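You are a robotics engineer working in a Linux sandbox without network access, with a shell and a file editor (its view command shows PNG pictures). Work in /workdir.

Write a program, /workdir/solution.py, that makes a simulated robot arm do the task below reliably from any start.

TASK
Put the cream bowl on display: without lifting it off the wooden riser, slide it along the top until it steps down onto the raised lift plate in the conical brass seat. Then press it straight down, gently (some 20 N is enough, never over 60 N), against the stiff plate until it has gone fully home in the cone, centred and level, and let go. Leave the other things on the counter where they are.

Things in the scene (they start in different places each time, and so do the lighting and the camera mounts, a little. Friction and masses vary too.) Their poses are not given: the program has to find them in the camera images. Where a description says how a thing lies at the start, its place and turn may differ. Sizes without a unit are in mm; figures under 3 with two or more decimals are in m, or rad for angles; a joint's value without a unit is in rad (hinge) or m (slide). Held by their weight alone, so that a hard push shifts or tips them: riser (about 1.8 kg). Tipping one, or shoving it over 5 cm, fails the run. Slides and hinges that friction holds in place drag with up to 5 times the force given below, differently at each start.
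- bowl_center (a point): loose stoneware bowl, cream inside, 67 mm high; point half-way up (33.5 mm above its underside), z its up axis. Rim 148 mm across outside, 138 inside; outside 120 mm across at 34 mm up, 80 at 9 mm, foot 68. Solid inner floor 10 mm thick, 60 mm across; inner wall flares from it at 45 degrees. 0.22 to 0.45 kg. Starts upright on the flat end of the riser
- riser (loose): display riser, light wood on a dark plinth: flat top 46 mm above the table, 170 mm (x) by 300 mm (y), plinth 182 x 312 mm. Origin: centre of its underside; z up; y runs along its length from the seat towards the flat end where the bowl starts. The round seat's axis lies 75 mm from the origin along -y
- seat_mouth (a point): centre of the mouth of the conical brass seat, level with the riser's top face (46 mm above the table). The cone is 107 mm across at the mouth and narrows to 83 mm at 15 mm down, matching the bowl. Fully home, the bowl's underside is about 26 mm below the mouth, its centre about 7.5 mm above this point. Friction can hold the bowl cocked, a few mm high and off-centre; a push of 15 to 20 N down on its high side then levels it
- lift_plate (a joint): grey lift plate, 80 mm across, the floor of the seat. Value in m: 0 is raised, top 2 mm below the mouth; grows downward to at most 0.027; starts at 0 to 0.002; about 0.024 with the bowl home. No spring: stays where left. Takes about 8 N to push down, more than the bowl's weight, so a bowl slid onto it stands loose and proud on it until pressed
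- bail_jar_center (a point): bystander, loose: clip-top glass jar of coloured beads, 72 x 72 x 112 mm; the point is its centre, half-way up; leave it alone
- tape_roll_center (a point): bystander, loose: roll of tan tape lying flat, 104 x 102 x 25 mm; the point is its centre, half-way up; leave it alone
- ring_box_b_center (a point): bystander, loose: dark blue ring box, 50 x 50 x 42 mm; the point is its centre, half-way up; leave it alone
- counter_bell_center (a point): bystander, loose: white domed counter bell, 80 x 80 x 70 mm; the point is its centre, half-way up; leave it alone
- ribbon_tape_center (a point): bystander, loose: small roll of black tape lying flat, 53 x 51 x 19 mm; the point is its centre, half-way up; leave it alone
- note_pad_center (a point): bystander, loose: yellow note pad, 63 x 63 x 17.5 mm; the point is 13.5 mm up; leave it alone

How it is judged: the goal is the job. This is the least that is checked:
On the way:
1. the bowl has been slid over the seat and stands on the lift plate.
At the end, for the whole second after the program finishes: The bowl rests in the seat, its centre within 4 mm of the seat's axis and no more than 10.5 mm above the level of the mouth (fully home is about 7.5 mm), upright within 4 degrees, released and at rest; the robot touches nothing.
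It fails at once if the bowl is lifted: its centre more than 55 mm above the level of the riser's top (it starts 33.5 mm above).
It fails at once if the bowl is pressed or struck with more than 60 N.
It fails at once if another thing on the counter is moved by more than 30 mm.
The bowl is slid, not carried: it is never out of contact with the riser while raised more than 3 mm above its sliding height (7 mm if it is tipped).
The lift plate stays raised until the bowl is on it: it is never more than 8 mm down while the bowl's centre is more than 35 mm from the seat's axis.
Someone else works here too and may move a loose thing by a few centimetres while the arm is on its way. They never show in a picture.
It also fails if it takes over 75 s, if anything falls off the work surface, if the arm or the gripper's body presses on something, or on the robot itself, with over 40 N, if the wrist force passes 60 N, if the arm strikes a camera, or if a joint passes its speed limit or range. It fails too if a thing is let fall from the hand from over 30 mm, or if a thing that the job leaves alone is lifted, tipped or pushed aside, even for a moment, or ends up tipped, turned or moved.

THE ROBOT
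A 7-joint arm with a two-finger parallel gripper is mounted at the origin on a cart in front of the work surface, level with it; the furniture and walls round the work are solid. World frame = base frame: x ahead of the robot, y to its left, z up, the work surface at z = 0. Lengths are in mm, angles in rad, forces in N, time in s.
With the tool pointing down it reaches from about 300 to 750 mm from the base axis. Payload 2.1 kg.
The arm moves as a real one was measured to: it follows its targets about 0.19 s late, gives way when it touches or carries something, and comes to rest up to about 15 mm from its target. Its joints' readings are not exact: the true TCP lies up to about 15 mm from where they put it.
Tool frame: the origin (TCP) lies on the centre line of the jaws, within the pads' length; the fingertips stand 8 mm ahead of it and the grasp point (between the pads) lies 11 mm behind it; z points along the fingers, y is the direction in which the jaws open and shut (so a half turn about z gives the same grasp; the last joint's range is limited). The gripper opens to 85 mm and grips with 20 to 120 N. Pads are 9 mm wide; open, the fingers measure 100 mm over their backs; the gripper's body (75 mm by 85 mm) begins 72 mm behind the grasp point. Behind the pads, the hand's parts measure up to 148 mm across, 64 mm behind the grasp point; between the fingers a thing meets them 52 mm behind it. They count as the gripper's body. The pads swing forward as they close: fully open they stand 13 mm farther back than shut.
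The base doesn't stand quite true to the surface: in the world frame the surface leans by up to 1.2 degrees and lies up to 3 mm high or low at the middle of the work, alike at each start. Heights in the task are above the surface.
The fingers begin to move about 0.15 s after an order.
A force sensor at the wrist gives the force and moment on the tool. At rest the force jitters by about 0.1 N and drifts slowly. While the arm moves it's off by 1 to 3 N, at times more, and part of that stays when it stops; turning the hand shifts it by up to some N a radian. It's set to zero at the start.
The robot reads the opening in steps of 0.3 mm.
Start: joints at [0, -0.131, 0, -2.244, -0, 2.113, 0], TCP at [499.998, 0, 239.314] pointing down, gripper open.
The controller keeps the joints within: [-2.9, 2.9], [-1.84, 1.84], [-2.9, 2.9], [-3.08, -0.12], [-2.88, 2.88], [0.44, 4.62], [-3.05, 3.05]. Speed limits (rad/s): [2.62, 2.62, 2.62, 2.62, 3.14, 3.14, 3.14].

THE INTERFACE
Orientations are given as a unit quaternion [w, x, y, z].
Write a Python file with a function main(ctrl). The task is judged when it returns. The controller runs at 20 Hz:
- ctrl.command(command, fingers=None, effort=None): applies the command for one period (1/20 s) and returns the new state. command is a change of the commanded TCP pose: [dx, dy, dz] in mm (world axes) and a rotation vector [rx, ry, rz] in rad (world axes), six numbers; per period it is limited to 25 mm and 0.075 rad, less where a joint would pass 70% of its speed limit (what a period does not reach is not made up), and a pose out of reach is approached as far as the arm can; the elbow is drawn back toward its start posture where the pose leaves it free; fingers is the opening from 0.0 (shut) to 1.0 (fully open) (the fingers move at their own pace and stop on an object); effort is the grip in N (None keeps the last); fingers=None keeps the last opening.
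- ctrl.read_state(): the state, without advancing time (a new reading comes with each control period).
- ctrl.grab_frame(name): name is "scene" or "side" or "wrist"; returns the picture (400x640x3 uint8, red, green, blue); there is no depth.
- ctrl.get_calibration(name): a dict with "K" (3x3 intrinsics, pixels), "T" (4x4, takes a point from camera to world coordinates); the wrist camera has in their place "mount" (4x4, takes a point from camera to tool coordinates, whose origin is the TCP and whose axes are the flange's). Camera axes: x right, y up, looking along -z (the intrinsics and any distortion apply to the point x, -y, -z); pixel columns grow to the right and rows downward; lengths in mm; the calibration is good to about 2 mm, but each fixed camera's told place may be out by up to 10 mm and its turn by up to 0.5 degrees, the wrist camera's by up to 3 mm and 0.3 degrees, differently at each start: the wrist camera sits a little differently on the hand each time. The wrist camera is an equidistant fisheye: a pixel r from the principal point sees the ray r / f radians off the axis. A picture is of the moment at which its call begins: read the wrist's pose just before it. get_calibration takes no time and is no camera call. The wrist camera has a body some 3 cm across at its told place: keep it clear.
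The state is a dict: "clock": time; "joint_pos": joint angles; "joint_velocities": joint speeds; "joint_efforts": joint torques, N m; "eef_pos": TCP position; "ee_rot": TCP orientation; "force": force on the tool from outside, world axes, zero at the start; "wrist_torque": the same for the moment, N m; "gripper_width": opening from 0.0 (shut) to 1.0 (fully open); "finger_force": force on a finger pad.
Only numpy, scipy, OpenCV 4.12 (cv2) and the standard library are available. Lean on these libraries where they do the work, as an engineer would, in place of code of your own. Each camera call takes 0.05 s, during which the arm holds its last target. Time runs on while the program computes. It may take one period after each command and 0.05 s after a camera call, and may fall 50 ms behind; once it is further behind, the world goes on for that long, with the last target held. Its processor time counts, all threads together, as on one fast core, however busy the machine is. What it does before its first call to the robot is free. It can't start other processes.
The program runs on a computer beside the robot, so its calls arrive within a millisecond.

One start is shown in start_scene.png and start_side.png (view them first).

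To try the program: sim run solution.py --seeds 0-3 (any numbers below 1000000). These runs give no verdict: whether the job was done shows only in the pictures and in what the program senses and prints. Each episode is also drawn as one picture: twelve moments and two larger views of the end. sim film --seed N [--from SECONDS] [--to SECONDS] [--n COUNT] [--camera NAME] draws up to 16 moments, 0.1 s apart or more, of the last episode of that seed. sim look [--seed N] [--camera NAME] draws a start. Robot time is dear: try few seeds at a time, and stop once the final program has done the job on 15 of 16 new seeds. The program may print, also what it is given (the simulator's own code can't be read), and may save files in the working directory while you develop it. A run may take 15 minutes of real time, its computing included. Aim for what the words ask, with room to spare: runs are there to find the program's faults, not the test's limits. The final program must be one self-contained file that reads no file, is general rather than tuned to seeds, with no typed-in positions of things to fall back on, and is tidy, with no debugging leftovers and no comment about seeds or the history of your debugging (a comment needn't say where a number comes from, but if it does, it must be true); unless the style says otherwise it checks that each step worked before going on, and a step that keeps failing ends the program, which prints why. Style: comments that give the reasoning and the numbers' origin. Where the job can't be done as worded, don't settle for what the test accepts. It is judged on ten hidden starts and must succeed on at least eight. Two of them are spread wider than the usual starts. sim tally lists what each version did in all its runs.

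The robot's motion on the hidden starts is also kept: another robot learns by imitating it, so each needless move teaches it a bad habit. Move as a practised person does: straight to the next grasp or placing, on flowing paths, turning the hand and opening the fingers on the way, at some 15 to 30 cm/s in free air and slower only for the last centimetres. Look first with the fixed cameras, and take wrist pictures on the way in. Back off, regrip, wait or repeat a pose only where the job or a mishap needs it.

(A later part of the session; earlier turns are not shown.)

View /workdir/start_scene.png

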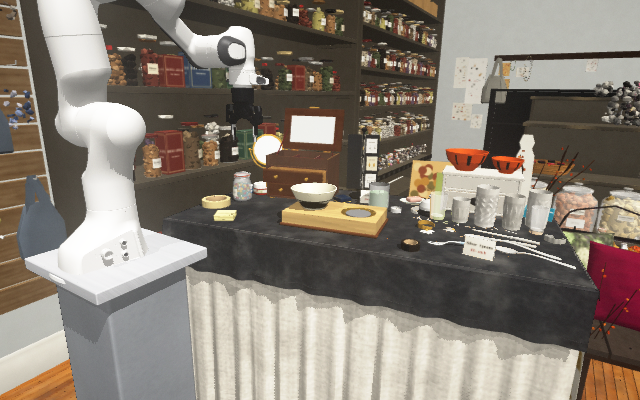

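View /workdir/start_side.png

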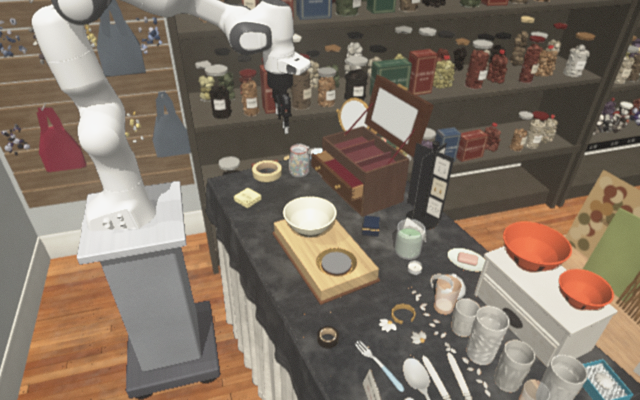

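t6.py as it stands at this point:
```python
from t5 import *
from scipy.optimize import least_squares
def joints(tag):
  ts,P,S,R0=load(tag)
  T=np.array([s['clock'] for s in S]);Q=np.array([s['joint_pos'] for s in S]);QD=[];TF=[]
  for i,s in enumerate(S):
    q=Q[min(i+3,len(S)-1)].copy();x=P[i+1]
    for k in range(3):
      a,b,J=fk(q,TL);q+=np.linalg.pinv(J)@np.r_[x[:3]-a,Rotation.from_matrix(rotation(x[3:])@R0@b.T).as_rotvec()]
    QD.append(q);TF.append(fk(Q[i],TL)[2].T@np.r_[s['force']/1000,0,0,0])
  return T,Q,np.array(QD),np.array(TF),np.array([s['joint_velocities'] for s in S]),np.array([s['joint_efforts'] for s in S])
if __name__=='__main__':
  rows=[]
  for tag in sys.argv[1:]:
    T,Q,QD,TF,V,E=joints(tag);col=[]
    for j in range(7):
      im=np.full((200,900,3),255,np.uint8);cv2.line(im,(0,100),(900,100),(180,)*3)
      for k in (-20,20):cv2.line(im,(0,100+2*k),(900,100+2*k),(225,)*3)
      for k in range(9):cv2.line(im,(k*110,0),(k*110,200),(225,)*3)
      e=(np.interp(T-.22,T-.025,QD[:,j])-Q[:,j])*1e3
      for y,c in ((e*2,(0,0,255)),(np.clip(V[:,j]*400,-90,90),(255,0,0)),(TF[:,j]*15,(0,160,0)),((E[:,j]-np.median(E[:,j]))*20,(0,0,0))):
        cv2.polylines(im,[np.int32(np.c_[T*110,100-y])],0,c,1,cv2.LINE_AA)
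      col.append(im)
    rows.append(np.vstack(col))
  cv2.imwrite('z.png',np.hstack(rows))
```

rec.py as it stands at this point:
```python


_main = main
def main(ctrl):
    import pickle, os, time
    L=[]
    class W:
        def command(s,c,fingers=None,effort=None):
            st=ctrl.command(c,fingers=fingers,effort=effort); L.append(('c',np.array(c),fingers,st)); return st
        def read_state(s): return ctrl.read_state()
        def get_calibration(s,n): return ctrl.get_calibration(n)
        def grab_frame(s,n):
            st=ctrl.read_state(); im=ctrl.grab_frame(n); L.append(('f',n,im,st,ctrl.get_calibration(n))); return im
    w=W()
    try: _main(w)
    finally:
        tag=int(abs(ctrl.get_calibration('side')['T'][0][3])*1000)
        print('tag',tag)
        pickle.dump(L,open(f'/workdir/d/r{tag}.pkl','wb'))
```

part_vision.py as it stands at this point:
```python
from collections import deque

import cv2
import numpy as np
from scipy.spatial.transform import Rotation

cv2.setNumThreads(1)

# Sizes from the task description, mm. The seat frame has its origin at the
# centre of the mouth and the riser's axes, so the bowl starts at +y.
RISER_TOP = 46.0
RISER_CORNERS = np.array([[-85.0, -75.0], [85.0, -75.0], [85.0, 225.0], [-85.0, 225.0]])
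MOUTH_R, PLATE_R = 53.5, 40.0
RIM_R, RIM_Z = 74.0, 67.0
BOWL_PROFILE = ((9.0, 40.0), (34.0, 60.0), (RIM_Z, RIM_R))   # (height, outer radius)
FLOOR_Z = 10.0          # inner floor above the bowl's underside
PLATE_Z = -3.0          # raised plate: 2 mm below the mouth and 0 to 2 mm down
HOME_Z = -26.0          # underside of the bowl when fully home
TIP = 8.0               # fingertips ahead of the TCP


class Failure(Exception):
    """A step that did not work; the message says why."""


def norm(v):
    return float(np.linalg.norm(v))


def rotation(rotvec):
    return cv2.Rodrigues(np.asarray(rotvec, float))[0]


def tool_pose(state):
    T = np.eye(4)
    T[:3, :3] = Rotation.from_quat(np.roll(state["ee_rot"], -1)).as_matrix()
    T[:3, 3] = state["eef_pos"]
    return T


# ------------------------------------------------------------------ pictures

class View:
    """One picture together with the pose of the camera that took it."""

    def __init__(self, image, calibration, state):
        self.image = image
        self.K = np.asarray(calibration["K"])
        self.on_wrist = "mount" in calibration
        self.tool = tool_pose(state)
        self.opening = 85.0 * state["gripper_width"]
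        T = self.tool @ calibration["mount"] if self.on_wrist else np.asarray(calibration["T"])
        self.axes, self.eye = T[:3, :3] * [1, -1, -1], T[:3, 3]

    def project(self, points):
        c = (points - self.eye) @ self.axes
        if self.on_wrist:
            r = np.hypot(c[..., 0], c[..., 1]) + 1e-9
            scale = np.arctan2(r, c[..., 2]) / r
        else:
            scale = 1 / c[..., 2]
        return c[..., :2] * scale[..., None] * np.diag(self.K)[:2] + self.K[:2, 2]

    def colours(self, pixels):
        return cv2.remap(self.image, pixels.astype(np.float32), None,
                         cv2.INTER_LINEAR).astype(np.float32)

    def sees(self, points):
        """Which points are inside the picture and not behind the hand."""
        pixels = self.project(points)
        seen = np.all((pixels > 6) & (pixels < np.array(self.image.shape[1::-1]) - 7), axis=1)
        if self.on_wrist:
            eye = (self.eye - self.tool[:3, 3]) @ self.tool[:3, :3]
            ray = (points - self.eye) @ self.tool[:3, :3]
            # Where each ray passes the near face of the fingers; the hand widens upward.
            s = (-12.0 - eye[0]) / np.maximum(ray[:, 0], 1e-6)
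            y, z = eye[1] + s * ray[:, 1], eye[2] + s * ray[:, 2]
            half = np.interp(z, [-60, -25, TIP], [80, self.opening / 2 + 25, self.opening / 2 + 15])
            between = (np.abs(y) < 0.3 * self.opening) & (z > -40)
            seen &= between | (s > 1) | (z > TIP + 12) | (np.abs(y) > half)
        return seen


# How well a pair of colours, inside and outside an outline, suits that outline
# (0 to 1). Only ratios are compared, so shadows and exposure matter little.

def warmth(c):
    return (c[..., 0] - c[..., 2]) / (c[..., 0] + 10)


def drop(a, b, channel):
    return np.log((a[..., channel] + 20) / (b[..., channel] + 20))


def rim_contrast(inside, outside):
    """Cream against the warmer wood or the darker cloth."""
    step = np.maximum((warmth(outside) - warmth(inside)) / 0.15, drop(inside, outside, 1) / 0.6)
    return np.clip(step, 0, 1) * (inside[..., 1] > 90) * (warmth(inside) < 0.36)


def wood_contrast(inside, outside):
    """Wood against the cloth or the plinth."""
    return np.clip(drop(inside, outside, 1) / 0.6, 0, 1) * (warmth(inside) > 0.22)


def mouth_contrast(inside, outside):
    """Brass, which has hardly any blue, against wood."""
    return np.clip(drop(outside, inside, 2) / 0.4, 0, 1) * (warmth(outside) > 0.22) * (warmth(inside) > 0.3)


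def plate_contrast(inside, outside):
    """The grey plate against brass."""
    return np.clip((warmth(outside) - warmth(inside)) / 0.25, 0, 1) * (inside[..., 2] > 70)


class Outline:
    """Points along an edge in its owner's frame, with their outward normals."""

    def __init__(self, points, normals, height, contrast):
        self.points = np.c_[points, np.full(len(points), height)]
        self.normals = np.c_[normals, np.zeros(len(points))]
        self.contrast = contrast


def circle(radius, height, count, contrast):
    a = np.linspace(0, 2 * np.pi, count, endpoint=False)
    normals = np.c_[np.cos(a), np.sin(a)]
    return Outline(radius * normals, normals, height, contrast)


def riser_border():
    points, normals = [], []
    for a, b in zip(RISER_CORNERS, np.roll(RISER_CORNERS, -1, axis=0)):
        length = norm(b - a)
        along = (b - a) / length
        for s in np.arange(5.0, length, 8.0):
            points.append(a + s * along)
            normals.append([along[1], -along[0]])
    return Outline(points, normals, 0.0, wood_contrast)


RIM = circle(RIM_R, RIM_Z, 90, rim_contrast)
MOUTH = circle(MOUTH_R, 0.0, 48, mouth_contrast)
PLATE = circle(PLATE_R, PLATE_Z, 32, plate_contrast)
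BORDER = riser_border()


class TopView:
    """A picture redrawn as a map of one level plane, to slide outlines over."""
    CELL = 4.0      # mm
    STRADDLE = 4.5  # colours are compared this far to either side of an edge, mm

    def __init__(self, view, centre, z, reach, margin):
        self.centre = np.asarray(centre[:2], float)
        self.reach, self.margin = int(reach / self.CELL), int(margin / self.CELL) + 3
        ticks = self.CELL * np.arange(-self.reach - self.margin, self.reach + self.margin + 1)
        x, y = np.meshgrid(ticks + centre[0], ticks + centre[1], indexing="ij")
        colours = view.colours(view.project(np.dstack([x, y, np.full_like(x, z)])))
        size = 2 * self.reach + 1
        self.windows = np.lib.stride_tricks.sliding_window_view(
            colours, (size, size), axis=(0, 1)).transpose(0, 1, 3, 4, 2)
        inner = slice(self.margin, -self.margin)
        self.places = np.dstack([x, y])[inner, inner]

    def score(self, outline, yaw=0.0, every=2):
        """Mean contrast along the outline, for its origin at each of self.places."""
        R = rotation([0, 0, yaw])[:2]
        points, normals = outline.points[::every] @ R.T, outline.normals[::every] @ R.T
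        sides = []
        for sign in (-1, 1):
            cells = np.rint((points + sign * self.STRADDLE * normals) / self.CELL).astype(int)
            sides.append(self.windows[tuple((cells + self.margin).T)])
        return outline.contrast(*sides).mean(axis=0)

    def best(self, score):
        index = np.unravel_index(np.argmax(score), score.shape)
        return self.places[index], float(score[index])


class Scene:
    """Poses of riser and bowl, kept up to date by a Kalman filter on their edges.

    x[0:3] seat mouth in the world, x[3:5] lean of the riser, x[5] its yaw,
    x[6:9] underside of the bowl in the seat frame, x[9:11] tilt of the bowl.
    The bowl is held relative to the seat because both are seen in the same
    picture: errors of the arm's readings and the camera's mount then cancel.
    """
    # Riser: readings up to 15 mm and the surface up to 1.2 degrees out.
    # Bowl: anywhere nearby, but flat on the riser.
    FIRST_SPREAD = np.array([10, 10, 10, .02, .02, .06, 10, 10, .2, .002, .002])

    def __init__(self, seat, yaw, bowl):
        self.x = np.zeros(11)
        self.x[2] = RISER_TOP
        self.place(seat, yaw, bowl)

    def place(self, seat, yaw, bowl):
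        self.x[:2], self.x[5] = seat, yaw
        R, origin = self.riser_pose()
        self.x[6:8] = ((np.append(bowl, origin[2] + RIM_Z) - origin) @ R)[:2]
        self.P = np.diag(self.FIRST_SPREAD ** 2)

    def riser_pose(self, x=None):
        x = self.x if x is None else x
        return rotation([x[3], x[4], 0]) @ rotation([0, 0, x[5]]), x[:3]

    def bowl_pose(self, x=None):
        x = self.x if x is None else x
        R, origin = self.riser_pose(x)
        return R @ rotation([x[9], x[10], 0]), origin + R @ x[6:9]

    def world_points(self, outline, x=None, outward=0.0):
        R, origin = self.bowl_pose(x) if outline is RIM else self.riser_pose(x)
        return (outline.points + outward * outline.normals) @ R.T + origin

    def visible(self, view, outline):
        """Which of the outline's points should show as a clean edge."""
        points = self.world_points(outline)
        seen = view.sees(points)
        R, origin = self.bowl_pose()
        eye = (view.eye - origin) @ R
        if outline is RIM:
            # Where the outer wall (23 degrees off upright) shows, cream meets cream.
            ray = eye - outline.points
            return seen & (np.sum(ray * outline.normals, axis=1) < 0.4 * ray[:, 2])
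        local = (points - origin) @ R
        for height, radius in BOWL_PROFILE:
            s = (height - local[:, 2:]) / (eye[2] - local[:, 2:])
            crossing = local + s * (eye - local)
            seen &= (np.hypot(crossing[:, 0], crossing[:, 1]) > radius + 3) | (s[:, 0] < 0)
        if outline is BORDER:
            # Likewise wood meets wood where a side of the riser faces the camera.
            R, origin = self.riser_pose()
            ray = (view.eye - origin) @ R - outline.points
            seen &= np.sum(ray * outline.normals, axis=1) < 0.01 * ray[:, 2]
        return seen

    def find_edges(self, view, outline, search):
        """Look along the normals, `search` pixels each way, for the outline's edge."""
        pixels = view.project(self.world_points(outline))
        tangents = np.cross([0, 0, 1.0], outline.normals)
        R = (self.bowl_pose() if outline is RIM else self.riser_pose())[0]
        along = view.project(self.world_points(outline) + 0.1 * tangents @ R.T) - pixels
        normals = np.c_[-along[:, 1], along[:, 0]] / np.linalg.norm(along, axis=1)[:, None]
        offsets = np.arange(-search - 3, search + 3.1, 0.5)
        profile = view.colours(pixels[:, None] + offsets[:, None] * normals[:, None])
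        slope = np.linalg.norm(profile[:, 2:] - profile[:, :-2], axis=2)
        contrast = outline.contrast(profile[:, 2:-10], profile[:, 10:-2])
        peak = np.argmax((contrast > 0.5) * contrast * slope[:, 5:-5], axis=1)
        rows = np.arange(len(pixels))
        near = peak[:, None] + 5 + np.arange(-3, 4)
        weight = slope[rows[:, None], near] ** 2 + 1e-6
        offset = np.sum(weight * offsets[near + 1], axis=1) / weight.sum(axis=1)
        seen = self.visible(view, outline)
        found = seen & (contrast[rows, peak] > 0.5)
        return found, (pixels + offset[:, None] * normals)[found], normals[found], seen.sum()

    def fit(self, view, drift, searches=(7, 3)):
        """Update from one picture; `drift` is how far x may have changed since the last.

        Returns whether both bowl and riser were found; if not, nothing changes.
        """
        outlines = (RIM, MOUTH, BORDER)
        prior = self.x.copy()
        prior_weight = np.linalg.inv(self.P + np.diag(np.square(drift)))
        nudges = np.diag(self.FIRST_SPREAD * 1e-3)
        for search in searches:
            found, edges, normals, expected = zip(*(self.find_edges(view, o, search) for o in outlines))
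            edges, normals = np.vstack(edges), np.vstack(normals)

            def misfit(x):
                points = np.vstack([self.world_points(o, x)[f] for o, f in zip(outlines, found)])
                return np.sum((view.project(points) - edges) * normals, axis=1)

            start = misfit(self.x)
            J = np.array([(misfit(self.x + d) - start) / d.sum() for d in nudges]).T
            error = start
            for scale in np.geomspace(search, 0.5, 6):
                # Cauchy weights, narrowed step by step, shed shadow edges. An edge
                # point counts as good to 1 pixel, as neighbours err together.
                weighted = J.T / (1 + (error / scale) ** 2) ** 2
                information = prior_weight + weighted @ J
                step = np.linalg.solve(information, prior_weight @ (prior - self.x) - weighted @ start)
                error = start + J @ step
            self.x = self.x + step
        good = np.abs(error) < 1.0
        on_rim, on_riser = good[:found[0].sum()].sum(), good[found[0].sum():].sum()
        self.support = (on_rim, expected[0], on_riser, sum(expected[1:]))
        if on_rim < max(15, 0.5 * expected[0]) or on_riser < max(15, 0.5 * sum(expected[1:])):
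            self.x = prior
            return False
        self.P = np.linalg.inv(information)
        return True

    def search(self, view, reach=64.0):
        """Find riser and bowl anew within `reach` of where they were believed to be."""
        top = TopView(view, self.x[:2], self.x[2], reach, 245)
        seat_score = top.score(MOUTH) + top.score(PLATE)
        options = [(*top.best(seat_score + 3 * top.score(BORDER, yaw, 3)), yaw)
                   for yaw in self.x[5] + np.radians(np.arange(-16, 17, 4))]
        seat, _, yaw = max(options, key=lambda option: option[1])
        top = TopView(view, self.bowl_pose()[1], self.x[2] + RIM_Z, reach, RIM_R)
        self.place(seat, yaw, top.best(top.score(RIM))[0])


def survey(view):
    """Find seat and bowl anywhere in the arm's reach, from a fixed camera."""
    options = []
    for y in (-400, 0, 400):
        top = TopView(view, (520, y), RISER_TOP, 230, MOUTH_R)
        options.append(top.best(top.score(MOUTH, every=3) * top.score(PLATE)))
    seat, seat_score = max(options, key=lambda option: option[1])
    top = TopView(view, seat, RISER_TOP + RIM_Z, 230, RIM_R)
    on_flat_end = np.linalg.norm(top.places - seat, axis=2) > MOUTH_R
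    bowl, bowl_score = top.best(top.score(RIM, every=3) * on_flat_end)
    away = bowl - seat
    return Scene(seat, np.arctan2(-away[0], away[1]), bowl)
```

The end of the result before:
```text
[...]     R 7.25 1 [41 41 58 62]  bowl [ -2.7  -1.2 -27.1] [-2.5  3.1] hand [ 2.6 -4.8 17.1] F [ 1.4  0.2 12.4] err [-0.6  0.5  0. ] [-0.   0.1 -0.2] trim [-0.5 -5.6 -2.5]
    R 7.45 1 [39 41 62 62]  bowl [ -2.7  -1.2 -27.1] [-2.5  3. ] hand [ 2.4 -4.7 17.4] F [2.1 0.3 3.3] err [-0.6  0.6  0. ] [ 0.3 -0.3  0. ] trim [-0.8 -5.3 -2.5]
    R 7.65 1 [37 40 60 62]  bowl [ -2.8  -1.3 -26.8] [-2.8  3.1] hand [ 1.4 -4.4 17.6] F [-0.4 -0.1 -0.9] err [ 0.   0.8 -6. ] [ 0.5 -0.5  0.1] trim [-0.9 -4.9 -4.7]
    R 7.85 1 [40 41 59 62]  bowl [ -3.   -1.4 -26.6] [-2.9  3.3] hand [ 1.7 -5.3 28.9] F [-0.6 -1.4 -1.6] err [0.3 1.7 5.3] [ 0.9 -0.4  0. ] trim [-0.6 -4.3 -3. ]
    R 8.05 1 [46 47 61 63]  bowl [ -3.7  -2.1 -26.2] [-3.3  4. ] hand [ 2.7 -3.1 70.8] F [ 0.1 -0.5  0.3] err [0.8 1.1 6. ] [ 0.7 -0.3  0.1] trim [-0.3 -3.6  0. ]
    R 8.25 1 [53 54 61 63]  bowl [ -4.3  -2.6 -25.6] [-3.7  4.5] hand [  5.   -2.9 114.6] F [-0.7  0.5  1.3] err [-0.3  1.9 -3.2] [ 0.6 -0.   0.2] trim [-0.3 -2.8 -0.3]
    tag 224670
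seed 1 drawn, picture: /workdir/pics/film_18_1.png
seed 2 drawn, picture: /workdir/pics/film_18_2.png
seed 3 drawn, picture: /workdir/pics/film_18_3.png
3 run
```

```bash
cd /workdir; cat > t8.py <<'E'
from t6 import *
for tag,a,b in (('242841',1.8,3.0),('249026',1.8,3.0)):
  ts,P,S,R0=load(tag)
  for p,s in zip(P[1:],S):
    if a<s['clock']<b: print('%.2f'%s['clock'],p[:3],np.degrees(p[3:]),s['eef_pos'],s['joint_velocities']*100,s['joint_efforts'],s['force'])
E
python3 t8.py
```

```text
1.90 [ 535.9 -269.1   75.5] [ 0.3 -1.9 14.6] [ 525.6 -266.2   85.8] [-2.8 22.4  8.2 -0.1  2.7 22.  -0.1] [ -1.8 -40.9  -1.6  22.8   1.5   3.4  -0.3] [0.8 0.8 0.3]
1.95 [ 535.6 -270.1   74.2] [ 0.3 -1.9 14.6] [ 526.3 -265.4   80.6] [-2.2 17.7  6.3 -0.   1.8 16.5  0.1] [ -2.2 -41.4  -2.   22.9   1.5   3.5  -0.3] [ 1.4  1.2 -1. ]
2.00 [ 535.5 -271.7   73.4] [ 0.3 -2.  14.5] [ 526.8 -264.9   76.7] [-4.  13.7  6.   0.1  1.  13.7 -0. ] [ -2.5 -41.3  -2.2  22.7   1.5   3.5  -0.3] [ 0.6  0.9 -0.7]
2.10 [ 535.3 -273.    73.3] [ 0.1 -1.9 14.6] [ 526.9 -265.4   71.6] [-7.4  6.4  4.7  0.2  0.1  6.8 -0.7] [ -2.2 -41.3  -1.9  22.7   1.4   3.5  -0.3] [ 0.5  0.8 -0.4]
2.15 [ 535.5 -273.7   73.3] [-0.  -1.8 14.6] [ 526.6 -266.4   70.4] [-6.9  3.3  3.1  0.7  0.   3.4 -1.6] [ -1.8 -41.1  -1.6  22.6   1.3   3.5  -0.3] [ 0.4  1.1 -0.6]
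2.20 [ 536.6 -276.8   74.3] [ 0.3 -1.1 14.6] [ 526.4 -267.6   70.1] [-6.5  1.1  2.5  1.1 -0.   1.5 -1.7] [ -1.5 -40.8  -1.3  22.4   1.    3.5  -0.3] [ 0.6  0.7 -0.8]
2.30 [ 537.7 -279.    73.8] [ 0.5 -0.7 14.6] [ 526.9 -270.2   70.9] [-6.1  2.1  2.3  7.9  0.   0.1 -0.6] [ -1.5 -39.9  -1.2  22.5   0.7   2.5  -0.3] [ 0.7  0.9 -0.1]
2.35 [ 538.1 -281.    73.2] [ 0.6 -0.6 14.6] [ 528.3 -271.9   71.9] [-5.5  3.4  2.   9.7 -0.   0.  -1.1] [ -1.4 -39.6  -1.1  22.1   0.6   2.2  -0.3] [0.2 0.7 0.3]
2.40 [ 538.2 -284.4   72. ] [ 0.6 -0.3 14.7] [ 529.8 -273.7   72.7] [-5.9  5.8  2.7 12.5 -0.1 -2.1 -1.6] [ -1.6 -39.4  -1.2  22.    0.5   1.9  -0.3] [0.3 0.2 0.9]
2.50 [ 538.2 -288.2   70.5] [ 0.6 -0.2 14.7] [ 532.4 -277.1   73.2] [-7.3 10.1  3.  15.8  0.  -7.4 -3.3] [ -1.8 -39.8  -1.4  21.8   0.4   1.9  -0.3] [0.7 0.9 0.4]
2.55 [ 538.5 -291.5   69.8] [ 0.6 -0.1 14.8] [ 533.1 -278.7   72.9] [-6.8  9.8  2.8 14.1  0.8 -7.6 -3.6] [ -1.9 -40.1  -1.5  21.9   0.3   2.1  -0.3] [-0.2  1.5  1.4]
2.60 [ 538.9 -297.    68.8] [ 0.6  0.  14.8] [ 533.7 -280.1   72.6] [-7.4  8.2  3.4 14.3 -0.1 -9.2 -4.5] [ -2.5 -39.6  -2.   21.8   0.2   2.1  -0.3] [-0.6  2.3  3. ]
2.70 [ 540.1 -303.8   68.3] [ 0.5  0.  14.9] [ 535.1 -284.1   72.8] [-9.9  9.2  2.6 16.   0.2 -7.9 -7.5] [ -2.7 -39.4  -2.3  21.5   0.1   2.   -0.3] [0.1 1.5 2.8]
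2.75 [ 540.6 -308.7   67.7] [ 0.4  0.  14.9] [ 535.7 -286.9   72.7] [-10.    9.9   1.9  15.1   0.1  -5.6  -8.1] [ -2.6 -39.7  -2.1  21.7   0.1   2.   -0.3] [-0.1  1.9  3.4]
2.80 [ 541.3 -315.9   66.9] [ 0.4  0.1 14.9] [ 536.2 -290.2   72.6] [-11.5  11.1   2.1  17.3  -0.1  -5.8  -9.5] [ -3.  -39.7  -2.4  21.8   0.1   2.   -0.3] [-0.3  2.2  3.8]
2.90 [ 542.  -322.7   66.7] [ 0.4  0.1 14.9] [ 537.5 -298.5   72.4] [-14.8  14.2   1.7  22.4  -0.   -7.4 -12. ] [ -2.7 -40.   -2.3  21.5   0.    2.   -0.3] [-0.3  2.4  3.2]
2.95 [ 542.3 -327.4   66.3] [ 0.4  0.2 14.9] [ 538.  -303.2   72.3] [-14.2  14.    1.1  21.5   0.   -6.7 -11.5] [ -2.3 -40.3  -1.9  21.5   0.    1.9  -0.3] [-0.8  1.8  3.5]
1.90 [ 527.6 -274.5   74.1] [ 0.3 -1.2 -1.3] [ 516.9 -273.8   86.2] [-2.9 24.4  7.6  0.   6.4 23.4 -1.4] [ -1.4 -40.6  -1.1  22.5   1.4   3.4  -0.3] [-0.3 -0.5  0.8]
1.95 [ 527.5 -275.2   72.8] [ 0.3 -1.2 -1.4] [ 517.6 -272.8   80.6] [-2.1 19.7  6.4 -0.1  4.3 18.2  0. ] [ -1.9 -41.2  -1.5  22.7   1.5   3.5  -0.3] [-0.9  0.1 -0.6]
2.00 [ 527.6 -276.4   71.9] [ 0.3 -1.3 -1.5] [ 518.4 -271.9   76.2] [-3.6 15.6  6.7 -0.   4.  15.5 -0.2] [ -2.3 -41.2  -1.8  22.5   1.5   3.5  -0.3] [-0.6  0.8 -0.9]
2.10 [ 527.9 -278.    71.8] [ 0.4 -1.4 -1.5] [ 519.1 -271.4   70.4] [-6.8  7.5  5.9 -0.1  2.3  8.2 -1.5] [ -2.3 -41.2  -1.9  22.5   1.5   3.4  -0.3] [ 0.4  0.2 -0.7]
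2.15 [ 528.4 -278.8   72. ] [ 0.4 -1.4 -1.6] [ 519.  -271.9   69. ] [-6.5  3.8  4.1 -0.   1.4  4.5 -2. ] [ -2.1 -41.1  -1.7  22.5   1.5   3.4  -0.3] [-0.1 -0.1 -0.7]
2.20 [ 528.5 -281.7   73.1] [ 0.7 -0.7 -1.7] [ 518.9 -272.7   68.4] [-7.7  1.3  4.   1.1  0.5  1.3 -2.2] [ -1.9 -40.8  -1.5  22.5   1.5   3.4  -0.3] [-0.2  0.4 -0.6]
2.30 [ 528.3 -284.3   72.8] [ 0.9 -0.3 -1.7] [ 519.3 -275.5   69.3] [-8.8  1.4  3.6  7.2  0.1  0.  -2.1] [ -1.7 -39.9  -1.3  22.3   1.3   2.5  -0.3] [ 0.4  0.2 -0.2]
2.35 [ 527.8 -286.5   72.3] [ 0.9 -0.1 -1.7] [ 520.3 -277.6   70.3] [-8.   2.1  2.6  8.4 -0.1 -0.  -2.7] [ -1.6 -39.5  -1.1  22.    1.3   2.1  -0.3] [-0.   0.5  0.1]
2.40 [ 526.8 -290.    71.2] [ 1.   0.1 -1.7] [ 521.3 -280.    71.2] [-8.3  4.   2.6 10.3 -0.  -2.1 -3.4] [ -1.7 -39.3  -1.2  21.8   1.2   1.9  -0.3] [-0.5  0.2  0.4]
2.50 [ 525.9 -293.5   69.8] [ 1.   0.3 -1.6] [ 522.2 -284.3   72. ] [-9.3  7.2  2.2 11.7  0.1 -6.8 -5.1] [ -1.7 -39.5  -1.2  21.7   1.1   1.9  -0.3] [ 0.  -0.   0.1]
2.55 [ 525.4 -296.5   69.1] [ 1.1  0.3 -1.6] [ 522.1 -286.2   71.7] [-8.5  6.1  3.1 10.2  0.  -7.9 -4.6] [ -1.8 -39.6  -1.4  21.7   1.1   2.   -0.3] [-0.5  1.8  2.8]
2.60 [ 524.6 -301.7   68. ] [ 1.1  0.3 -1.6] [ 522.1 -287.7   71.8] [-8.5  5.1  3.7  9.8 -0.5 -7.8 -5.2] [ -2.5 -39.1  -1.9  21.5   1.    2.   -0.3] [-0.   1.7  2.5]
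2.70 [ 524.1 -308.6   67.3] [ 1.   0.3 -1.6] [ 522.2 -291.3   71.7] [-10.5   6.1   3.2  10.2  -0.1  -4.9  -8.1] [ -3.  -39.1  -2.4  21.4   1.    2.   -0.3] [-0.3  1.8  3.1]
2.75 [ 523.4 -313.5   66.8] [ 1.   0.3 -1.6] [ 522.1 -293.9   71.7] [-10.3   6.1   2.2   9.9   0.1  -3.9  -8.6] [ -3.  -39.   -2.3  21.4   1.    2.   -0.4] [0.1 2.5 2.2]
2.80 [ 522.3 -320.8   65.7] [ 1.   0.3 -1.6] [ 521.9 -296.8   71.6] [-12.    7.3   1.9  11.2  -0.   -3.4 -10.7] [ -3.5 -39.   -2.7  21.5   1.1   2.   -0.4] [-0.3  2.3  2.2]
2.90 [ 521.2 -328.    65.4] [ 1.1  0.3 -1.6] [ 521.2 -305.1   71.4] [-16.4   9.7   1.1  14.8   0.   -3.9 -14.3] [ -3.2 -39.1  -2.5  21.2   1.1   1.9  -0.3] [-0.5  2.9  3.1]
2.95 [ 520.5 -332.7   64.9] [ 1.1  0.3 -1.6] [ 520.5 -310.    71.3] [-16.    9.5   0.6  14.5  -0.   -4.1 -14. ] [ -2.6 -39.2  -2.   21.2   1.1   1.8  -0.3] [-0.   1.6  4. ]
```

```bash
cd /workdir; cat > t9.py <<'E'
from part_vision import *
import pickle,sys
np.set_printoptions(precision=1,suppress=True,linewidth=250)
def replay(tag,cb):
  L=pickle.load(open(f'd/r{tag}.pkl','rb'))
  F=[l for l in L if l[0]=='f']
  sc=survey(View(F[0][2],F[0][4],F[0][3]));first=True;off=None
  for l in F[1:]:
    if l[1]!='wrist':continue
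    v=View(l[2],l[4],l[3]);t=l[3]['clock']
    if first: sc.search(v);first=False
    hand=(v.tool[:3,3]-sc.x[:3])@sc.riser_pose()[0]
    if hand[2]<30 and sc.x[7]>3: sc.x[7]=min(sc.x[7],hand[1]+8)
    loose=[4,.05,.05] if sc.x[7]<70 else [0,0,0]
    ok=sc.fit(v,[1,1,.7,.002,.002,.002,3,3]+loose,(18,9,3))
    cb(t,v,sc,ok)
if __name__=='__main__':
  ims=[]
  for tag,ts in (('224670',(2.4,5.0,8.2)),('249026',(2.2,4.8,8.0))):
    def cb(t,v,sc,ok):
      if min(abs(t-k) for k in ts)<.03:
        im=cv2.resize(v.image[...,::-1],None,fx=2,fy=2,interpolation=cv2.INTER_CUBIC)
        for o in (RIM,MOUTH,BORDER):
          f,e,n,_=sc.find_edges(v,o,3);p=v.project(sc.world_points(o))[f];r=np.sum((e-p)*n,1)
          for a,b in zip(p,p+n*r[:,None]*15): cv2.line(im,np.int32(a*2+.5),np.int32(b*2+.5),(255,0,0),1);cv2.circle(im,np.int32(a*2+.5),2,(0,0,255),-1)
        ims.append(im[120:720,250:1230])
    replay(tag,cb)
  cv2.imwrite('z.png',np.hstack([np.vstack(ims[:3]),np.vstack(ims[3:])]))
E
python3 t9.py
```

View /workdir/z.png

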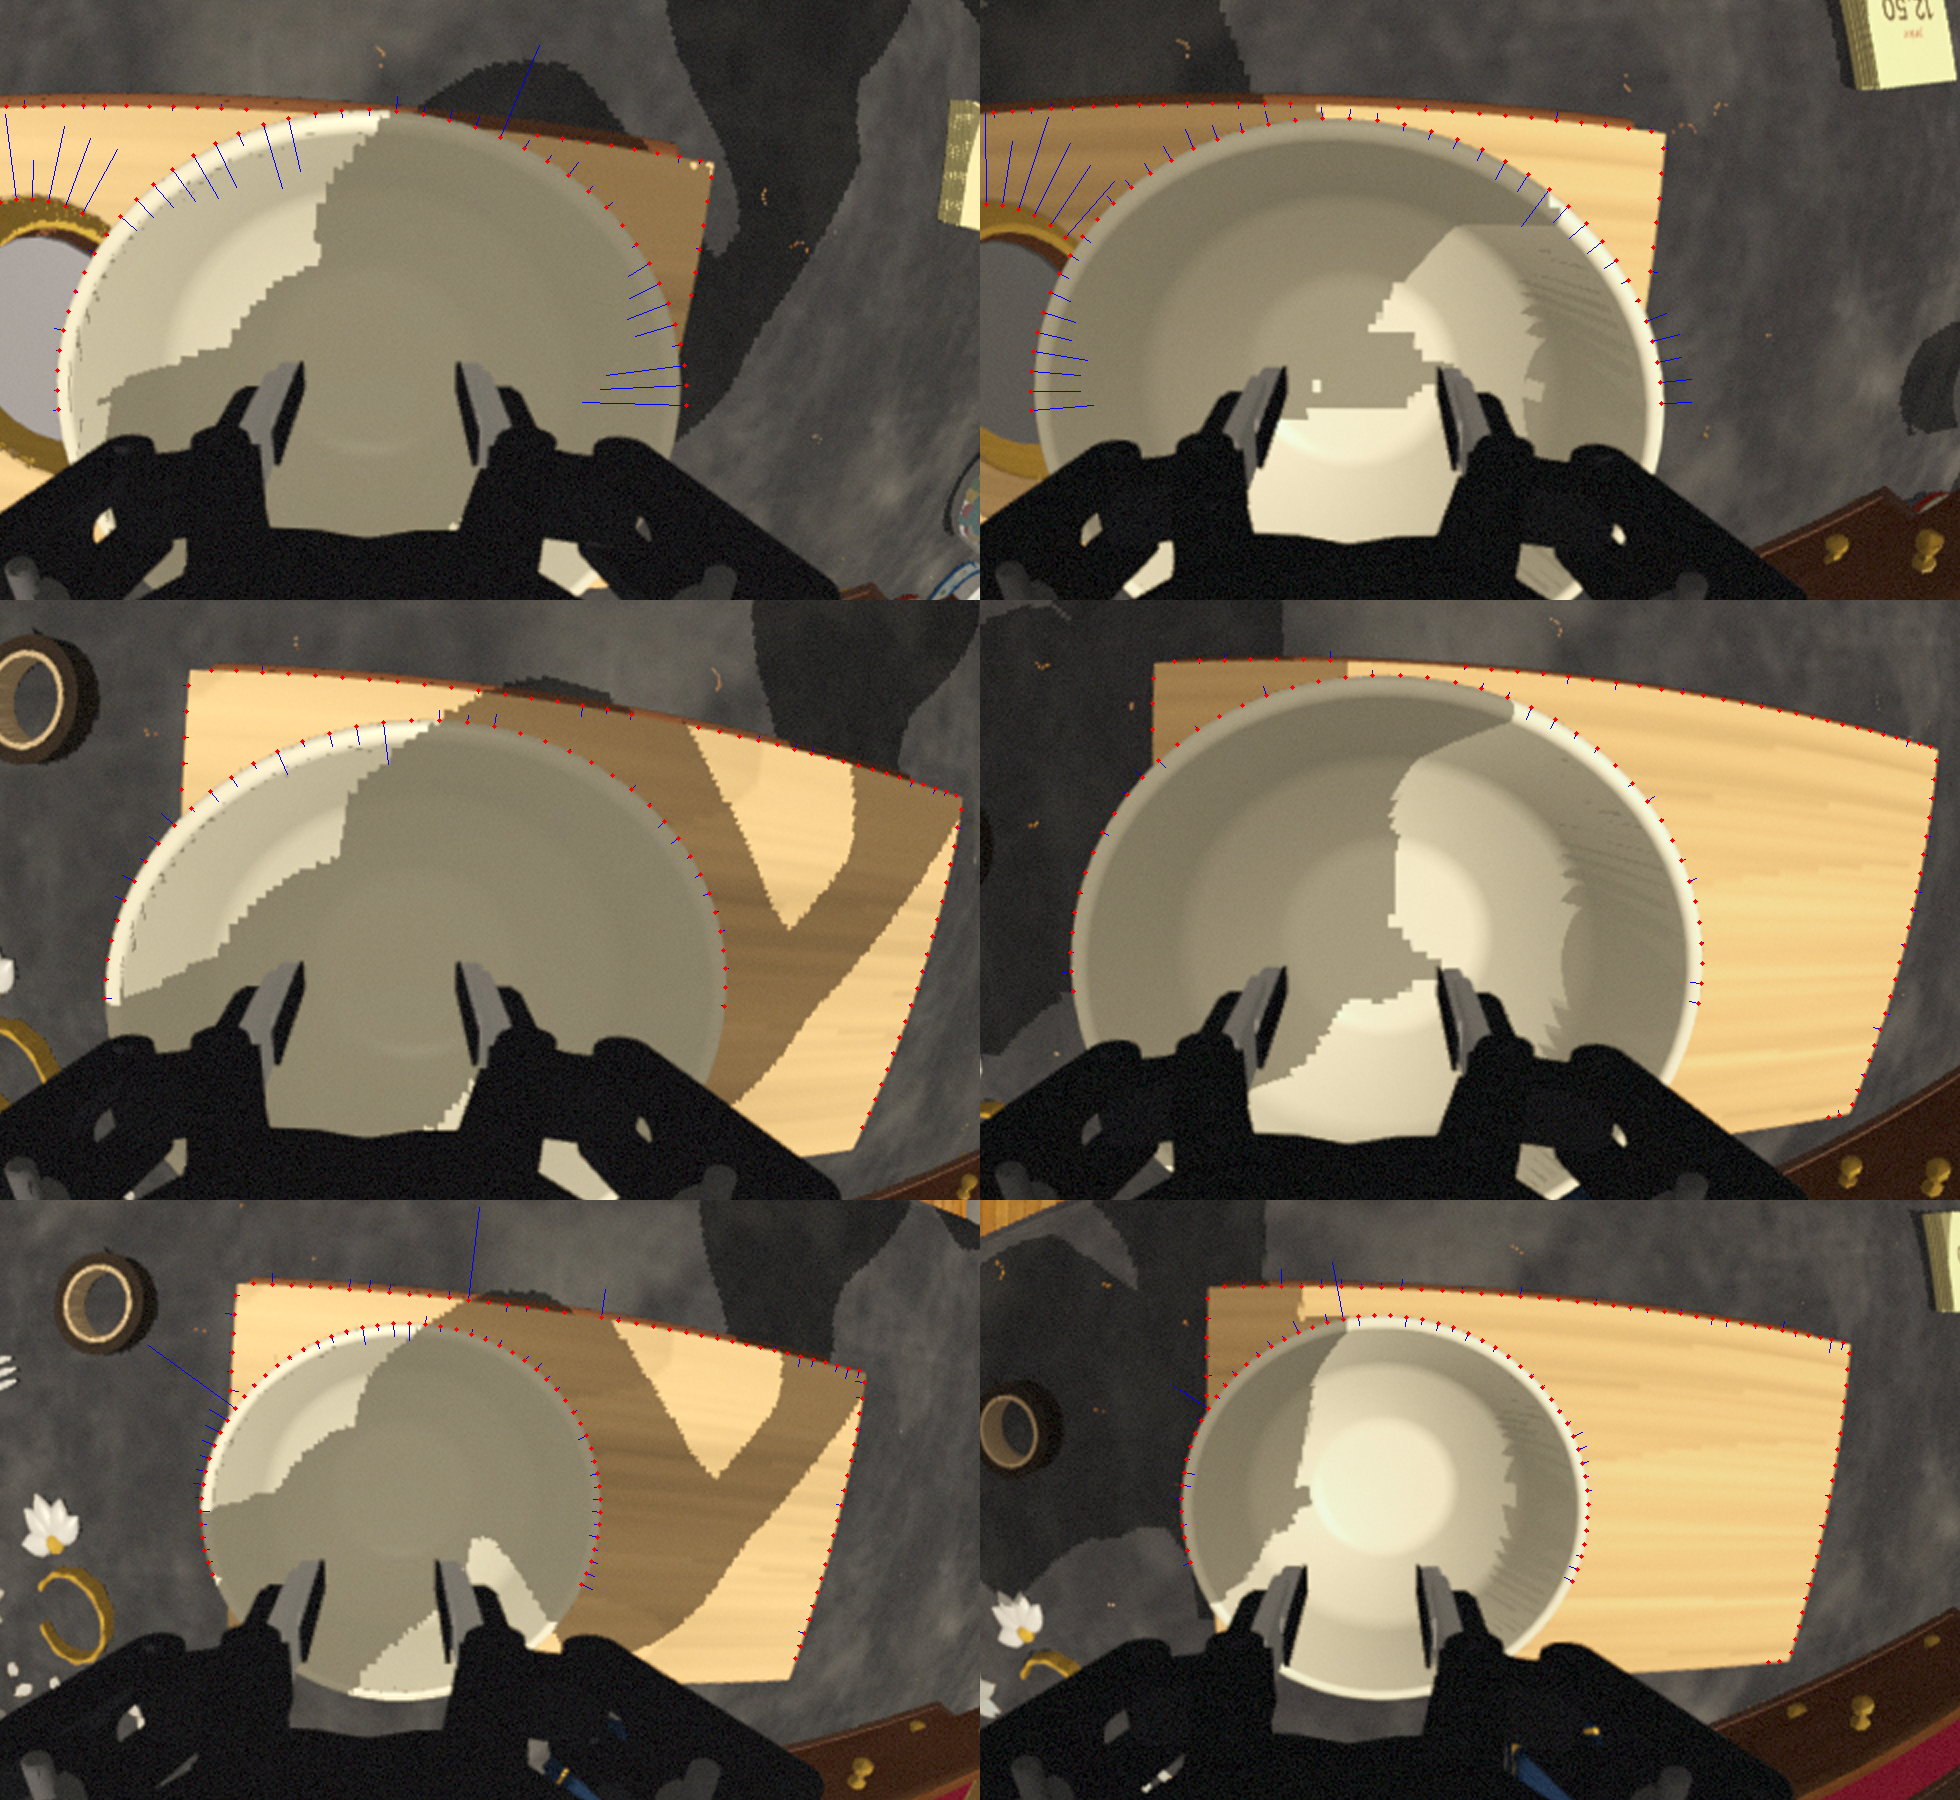

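```bash
cd /workdir; cat > t10.py <<'E'
from t9 import *
from scipy.optimize import least_squares
np.set_printoptions(precision=2)
a=np.arctan2(RIM.normals[:,1],RIM.normals[:,0])
def B(ks): return np.array([f(k*a) for k in ks for f in (np.cos,np.sin)]).T
Br=np.c_[np.ones(90),B((2,3))];Bz=np.c_[np.ones(90),B((1,2,3))]
for tag in ('225140','242841','249026','224670'):
  data=[]
  def cb(t,v,sc,ok):
    if ((v.tool[:3,3]-sc.x[:3])[2]>26 or t<1) and t<2.4: data.append((v,sc.x.copy(),[sc.find_edges(v,o,4) for o in (RIM,MOUTH,BORDER)],sc))
  replay(tag,cb);sc=data[0][3]
  def res(p):
    out=[]
    for i,(v,x,E,_) in enumerate(data):
        x=x.copy();x[:6]+=p[18+6*i:24+6*i]*[1,1,1,.01,.01,.01];x[6:8]=p[:2];x[8:]=0
        R,o=sc.bowl_pose(x);rim=(RIM.points+RIM.normals*(Br@p[2:7])[:,None]+np.outer(Bz@p[7:14],[0,0,1]))@R.T+o
        mouth=sc.world_points(MOUTH,x,p[14])+[p[15],p[16],p[17]]
        for P,(f,e,n,_) in zip((rim,mouth,sc.world_points(BORDER,x)),E):
            out.append(np.sum((v.project(P[f])-e)*n,1))
    return np.concatenate(out+[p[18:]*.1])
  r=least_squares(res,np.r_[data[-1][1][6:8],np.zeros(16+6*len(data))],loss='soft_l1',f_scale=.3)
  p=r.x;pol=lambda c,k:[(round(float(np.hypot(*c[2*i:2*i+2])),2),int(np.degrees(np.arctan2(c[2*i+1],c[2*i]))/k[i])) for i in range(len(k))]
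  print(tag,p[:2],'r',p[2].round(2),pol(p[3:7],(2,3)),'z',p[7].round(2),pol(p[8:14],(1,2,3)),'mouth',p[14:18],np.median(np.abs(r.fun)).round(2))
  print((p[18:].reshape(-1,6)*[1,1,1,.573,.573,.573]+np.array([d[1][:6] for d in data])*[1,1,1,57.3,57.3,57.3])[::2])
E
python3 t10.py
```

```text
225140 [  8.72 163.01] r -1.7 [(0.56, 89), (0.16, -8)] z 0.25 [(4.18, 0), (1.87, 0), (0.95, 13)] mouth [ 0.62 -0.17  1.82  0.85] 0.12
[[ 459.8  -279.74   54.74    0.3    -0.19   -6.01]
 [ 459.7  -279.33   53.47    0.3    -0.09   -5.94]
 [ 459.81 -278.36   51.23    0.26   -0.02   -5.82]
 [ 460.45 -277.23   50.82    0.28   -0.06   -5.71]]
242841 [ -3.67 125.59] r -0.25 [(0.64, -45), (0.33, -24)] z -1.71 [(0.65, 114), (0.4, -9), (0.34, 23)] mouth [ 1.2   0.26 -0.07 -0.83] 0.1
[[ 558.37 -394.61   53.36    0.14   -0.34   12.75]
 [ 558.36 -394.59   52.53    0.16   -0.31   12.75]
 [ 558.17 -394.68   50.58    0.07   -0.12   12.78]
 [ 557.86 -394.46   48.94   -0.07    0.03   12.86]
 [ 558.31 -393.33   48.48   -0.04    0.05   12.95]]
249026 [ -5.77 129.19] r -0.11 [(0.46, 60), (0.42, -29)] z -1.77 [(0.65, -114), (1.06, -84), (0.32, -10)] mouth [ 2.21  0.8  -3.3  -5.49] 0.1
[[ 515.07 -406.89   49.75    0.11   -0.25   -4.6 ]
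 [ 515.16 -407.9    48.73    0.05   -0.15   -4.58]
 [ 514.69 -406.59   48.39    0.07    0.19   -4.54]
 [ 514.51 -406.4    47.47    0.03    0.18   -4.54]
 [ 515.23 -404.92   46.73    0.05    0.16   -4.41]]
224670 [-12.03 119.16] r -0.23 [(0.87, -62), (0.19, 38)] z -1.79 [(0.64, 23), (0.66, 5), (0.56, 22)] mouth [ 1.   -0.18 -0.51 -0.63] 0.11
[[ 528.43 -439.88   55.37   -0.13   -0.16    5.29]
 [ 528.01 -440.71   54.16    0.03   -0.05    5.3 ]
 [ 527.67 -441.36   52.03    0.02   -0.04    5.35]
 [ 527.55 -441.72   50.     -0.19    0.04    5.42]
 [ 527.46 -440.73   48.79   -0.23    0.12    5.45]
 [ 528.3  -439.77   48.83   -0.16    0.1     5.55]]
```

```bash
cd /workdir; python3 - <<'E'
s=open('part_vision.py').read()
s=s.replace("RIM = circle(RIM_R, RIM_Z, 90, rim_contrast)","RIM = circle(RIM_R - 0.2, RIM_Z - 1.7, 90, rim_contrast)")
s=s.replace("MOUTH = circle(MOUTH_R, 0.0","MOUTH = circle(MOUTH_R + 1.2, 0.0")
s=s.replace("BORDER = riser_border()\n","""BORDER = riser_border()


def rim_waves():
    angle = np.arctan2(RIM.normals[:, 1], RIM.normals[:, 0])[:, None]
    return np.dstack([wave(k * angle) * direction for k in (2, 3) for wave in (np.cos, np.sin)
                      for direction in (RIM.normals, np.array([0, 0, 1.0]))])


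RIM_WAVES = rim_waves()
""")
s=s.replace("10, 10, .2, .002, .002])","10, 10, .4, .008, .008] + [0.6] * 8)").replace("np.zeros(11)","np.zeros(19)")
s=s.replace("        return (outline.points + outward * outline.normals) @ R.T + origin","""        points = outline.points + outward * outline.normals
        if outline is RIM:
            points = points + RIM_WAVES @ (self.x if x is None else x)[11:]
        return points @ R.T + origin""")
s=s.replace("np.square(drift)","np.square(np.r_[drift, [0.02] * 8])").replace("(z > -40)","(z > -58)")
open('part_vision.py','w').write(s)
E
cat > t11.py <<'E'
from t9 import *
for tag in sys.argv[1:]:
  print(tag);o=[]
  def cb(t,v,sc,ok):
    o.append(f'{t:.1f} {ok} {np.array(sc.support)} {sc.x[:3]} {np.degrees(sc.x[3:5])} b {sc.x[6:9]} {np.degrees(sc.x[9:11])} mid {(sc.x[6:8]+33.5*np.array([sc.x[10],-sc.x[9]]))} {sc.x[11:]}')
  replay(tag,cb);print('\n'.join(o[8:9]+o[-14::2]+o[-1:]))
E
python3 t11.py 225140 242841 249026 224670
```

```text
225140
1.8 True [38 41 89 94] [ 460.5 -276.2   50.5] [-0.3 -0. ] b [ 11.2 161.4   0.2] [ 0.1 -0.1] mid [ 11.2 161.3] [ 0.3 -0.1 -0.3 -0.2  0.3  0.2 -0.2 -0.1]
5.0 True [41 41 65 66] [ 459.  -276.8   48.7] [-0.1  0.2] b [ 0.8  0.3 -5.3] [-0.4  0.1] mid [0.8 0.5] [ 0.3 -0.1 -0.3 -0.1  0.3  0.2 -0.2 -0.1]
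5.4 True [41 41 65 67] [ 458.9 -276.8   48.3] [0.1 0.2] b [  0.9   0.4 -11.6] [-0.5 -0. ] mid [0.9 0.7] [ 0.3 -0.1 -0.3 -0.1  0.3  0.2 -0.2 -0.1]
5.8 True [40 41 64 67] [ 459.  -276.8   48. ] [0.1 0.2] b [  0.9  -1.5 -24.8] [-1.  -0.6] mid [ 0.6 -0.9] [ 0.3 -0.1 -0.3 -0.1  0.3  0.1 -0.2 -0.1]
6.2 True [40 41 64 67] [ 458.9 -276.8   47.8] [0.2 0.2] b [  0.1  -1.6 -25.6] [-1.7 -0.2] mid [ 0.  -0.6] [ 0.3 -0.1 -0.3 -0.1  0.3  0.1 -0.2 -0.1]
6.6 True [40 41 63 67] [ 458.9 -276.8   47.7] [0.2 0.2] b [  0.4  -1.5 -25.6] [-1.7 -0.4] mid [ 0.1 -0.5] [ 0.3 -0.1 -0.3 -0.1  0.3  0.2 -0.2 -0.1]
7.0 True [40 40 64 67] [ 459.1 -276.9   47.8] [0.2 0.2] b [ -0.1  -0.6 -25.7] [-1.   0.1] mid [-0.1  0. ] [ 0.3 -0.1 -0.3 -0.1  0.3  0.2 -0.2 -0.1]
7.4 True [49 49 70 70] [ 458.6 -278.    47.8] [0.3 0.2] b [ -0.1  -0.5 -25.6] [-1.2  0.1] mid [-0.1  0.2] [ 0.3 -0.1 -0.3 -0.1  0.3  0.2 -0.2 -0.1]
7.6 True [57 57 71 72] [ 457.9 -278.9   47.7] [0.3 0.2] b [  0.5  -0.9 -25.2] [-1.6 -0.5] mid [0.2 0. ] [ 0.3 -0.1 -0.3 -0.1  0.3  0.2 -0.2 -0. ]
242841
1.8 True [44 44 89 91] [ 558.3 -393.4   48.4] [ 0.  -0.1] b [ -3.5 126.2  -0.1] [0.4 0. ] mid [ -3.5 126. ] [ 0.   0.3 -0.5 -0.2  0.2  0.  -0.3  0.1]
5.4 True [39 39 63 63] [ 557.5 -393.2   47.4] [-0.2  0.3] b [ 1.5 -0.7 -3.9] [ 0.2 -0.2] mid [ 1.4 -0.7] [-0.   0.1 -0.5 -0.2  0.1  0.1 -0.3 -0. ]
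5.8 True [39 39 63 63] [ 557.4 -393.    47.1] [-0.2  0.3] b [ 1.5 -0.6 -6. ] [ 0.4 -0.2] mid [ 1.4 -0.8] [-0.   0.1 -0.5 -0.2  0.1  0.1 -0.3 -0.1]
6.2 True [39 39 64 64] [ 557.5 -392.8   46.9] [-0.2  0.3] b [  2.3  -0.7 -18.4] [ 0.2 -0.9] mid [ 1.7 -0.8] [-0.   0.1 -0.5 -0.2  0.1  0.1 -0.3 -0.1]
6.6 True [41 41 63 64] [ 557.6 -392.6   46.8] [-0.2  0.3] b [  1.1   0.1 -26.2] [ 0.2 -1. ] mid [ 0.5 -0. ] [-0.   0.1 -0.5 -0.1  0.1  0.1 -0.3 -0.1]
7.0 True [41 41 64 64] [ 557.6 -392.6   46.7] [-0.1  0.3] b [  0.6   0.1 -26.3] [ 0.2 -0.5] mid [ 0.3 -0. ] [-0.   0.1 -0.5 -0.1  0.1  0.1 -0.3 -0.1]
7.4 True [41 41 64 64] [ 557.9 -393.    47. ] [-0.1  0.3] b [  0.3   0.2 -26.2] [-0.  -0.2] mid [0.1 0.2] [-0.   0.1 -0.5 -0.1  0.1  0.1 -0.3 -0.1]
7.8 True [45 45 65 65] [ 557.7 -393.7   47.1] [-0.1  0.3] b [  0.3   0.1 -26. ] [-0.1 -0.2] mid [0.2 0.2] [-0.   0.1 -0.5 -0.1  0.1  0.1 -0.3 -0.1]
8.0 True [49 51 65 65] [ 556.8 -394.6   46.9] [-0.1  0.3] b [  0.4   0.  -26.1] [-0.2 -0.3] mid [0.2 0.1] [-0.   0.1 -0.5 -0.1  0.1  0.1 -0.3 -0.1]
249026
1.8 True [43 44 89 89] [ 515.1 -404.8   46.7] [-0.   0.1] b [ -5.7 128.7   0.3] [-0.3 -0.2] mid [ -5.8 128.8] [-0.4 -0.4  0.5 -0.2  0.   0.1 -0.3 -0. ]
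5.4 True [42 43 60 60] [ 514.6 -404.8   46. ] [-0.   0.5] b [-5.4 -2.2 -4.9] [-1.2  2.6] mid [-3.9 -1.5] [-0.5 -0.5  0.4 -0.1 -0.1  0.2 -0.4 -0.2]
5.8 True [42 42 63 63] [ 514.7 -404.6   45.7] [0.1 0.5] b [ -5.2  -2.1 -16. ] [-1.2  2.4] mid [-3.8 -1.4] [-0.5 -0.5  0.4 -0.1 -0.1  0.2 -0.4 -0.2]
6.2 True [42 42 63 63] [ 514.8 -404.5   45.6] [0.1 0.5] b [ -3.2  -1.6 -26. ] [-1.4  2.9] mid [-1.5 -0.8] [-0.5 -0.5  0.4 -0.1 -0.1  0.2 -0.4 -0.2]
6.6 True [42 42 64 64] [ 514.7 -404.6   45.4] [0.2 0.5] b [ -2.6  -1.1 -26.5] [-1.4  2.8] mid [-1.  -0.3] [-0.5 -0.5  0.4 -0.1 -0.1  0.2 -0.4 -0.2]
7.0 True [42 42 64 64] [ 514.6 -404.7   45.2] [0.2 0.5] b [ -2.7  -1.1 -26.4] [-1.5  2.9] mid [-1.  -0.2] [-0.5 -0.5  0.4 -0.1 -0.1  0.2 -0.4 -0.2]
7.4 True [42 42 63 63] [ 514.9 -405.2   45.4] [0.3 0.5] b [ -2.5  -1.1 -26.1] [-1.7  2.6] mid [-1.  -0.1] [-0.5 -0.5  0.4 -0.1 -0.1  0.2 -0.4 -0.2]
7.8 True [47 47 64 64] [ 514.3 -405.9   46.3] [0.4 0.5] b [ -2.8  -1.3 -25.4] [-1.7  2.8] mid [-1.1 -0.2] [-0.5 -0.5  0.4 -0.1 -0.1  0.2 -0.3 -0.2]
8.0 True [53 54 66 66] [ 513.4 -406.5   45.9] [0.4 0.5] b [ -3.   -1.3 -25.3] [-1.8  3.1] mid [-1.2 -0.3] [-0.5 -0.5  0.4 -0.1 -0.1  0.2 -0.3 -0.2]
224670
1.8 True [45 49 88 89] [ 527.4 -440.9   48.8] [-0.  -0.1] b [-11.5 119.6  -0.2] [-0. -0.] mid [-11.5 119.6] [-0.2  0.2 -0.7 -0.2  0.1  0.1  0.1  0.4]
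5.6 True [37 41 60 61] [ 527.3 -440.    47.3] [-0.3  0.4] b [-1.8  0.4 -4.6] [0.  1.6] mid [-0.9  0.4] [-0.3  0.2 -0.7 -0.   0.   0.2  0.2  0.1]
6.0 True [36 41 61 61] [ 527.3 -439.8   47.1] [-0.2  0.5] b [ -1.7   0.4 -10.3] [0.2 1.5] mid [-0.8  0.3] [-0.3  0.2 -0.7 -0.   0.   0.2  0.2  0.1]
6.4 True [40 41 60 62] [ 527.5 -439.6   47. ] [-0.2  0.5] b [ -1.1   0.6 -24.6] [0.2 0.9] mid [-0.6  0.4] [-0.3  0.2 -0.7 -0.   0.   0.2  0.2  0.1]
6.8 True [39 41 61 62] [ 527.5 -439.4   46.8] [-0.2  0.5] b [ -0.9  -0.4 -26.6] [0.2 1. ] mid [-0.3 -0.5] [-0.3  0.2 -0.7 -0.   0.   0.2  0.2  0.1]
7.2 True [39 41 59 62] [ 527.5 -439.4   46.8] [-0.2  0.5] b [ -1.3  -0.5 -26.7] [0.1 1.4] mid [-0.4 -0.6] [-0.3  0.2 -0.7  0.   0.   0.2  0.2  0.1]
7.6 True [38 40 62 62] [ 527.8 -439.8   47.1] [-0.2  0.5] b [ -1.3  -0.4 -26.4] [0.1 1.4] mid [-0.4 -0.4] [-0.3  0.2 -0.7  0.  -0.   0.2  0.2  0.1]
8.0 True [47 47 61 62] [ 527.  -441.    47.1] [-0.1  0.4] b [ -2.2  -0.3 -26.1] [-0.1  2.4] mid [-0.8 -0.3] [-0.3  0.2 -0.7  0.  -0.   0.2  0.2  0. ]
8.2 True [53 53 61 64] [ 526.2 -441.8   46.8] [-0.1  0.5] b [ -2.5  -0.2 -25.8] [-0.1  2.6] mid [-0.9 -0.2] [-0.4  0.3 -0.7  0.   0.   0.2  0.2  0. ]
```

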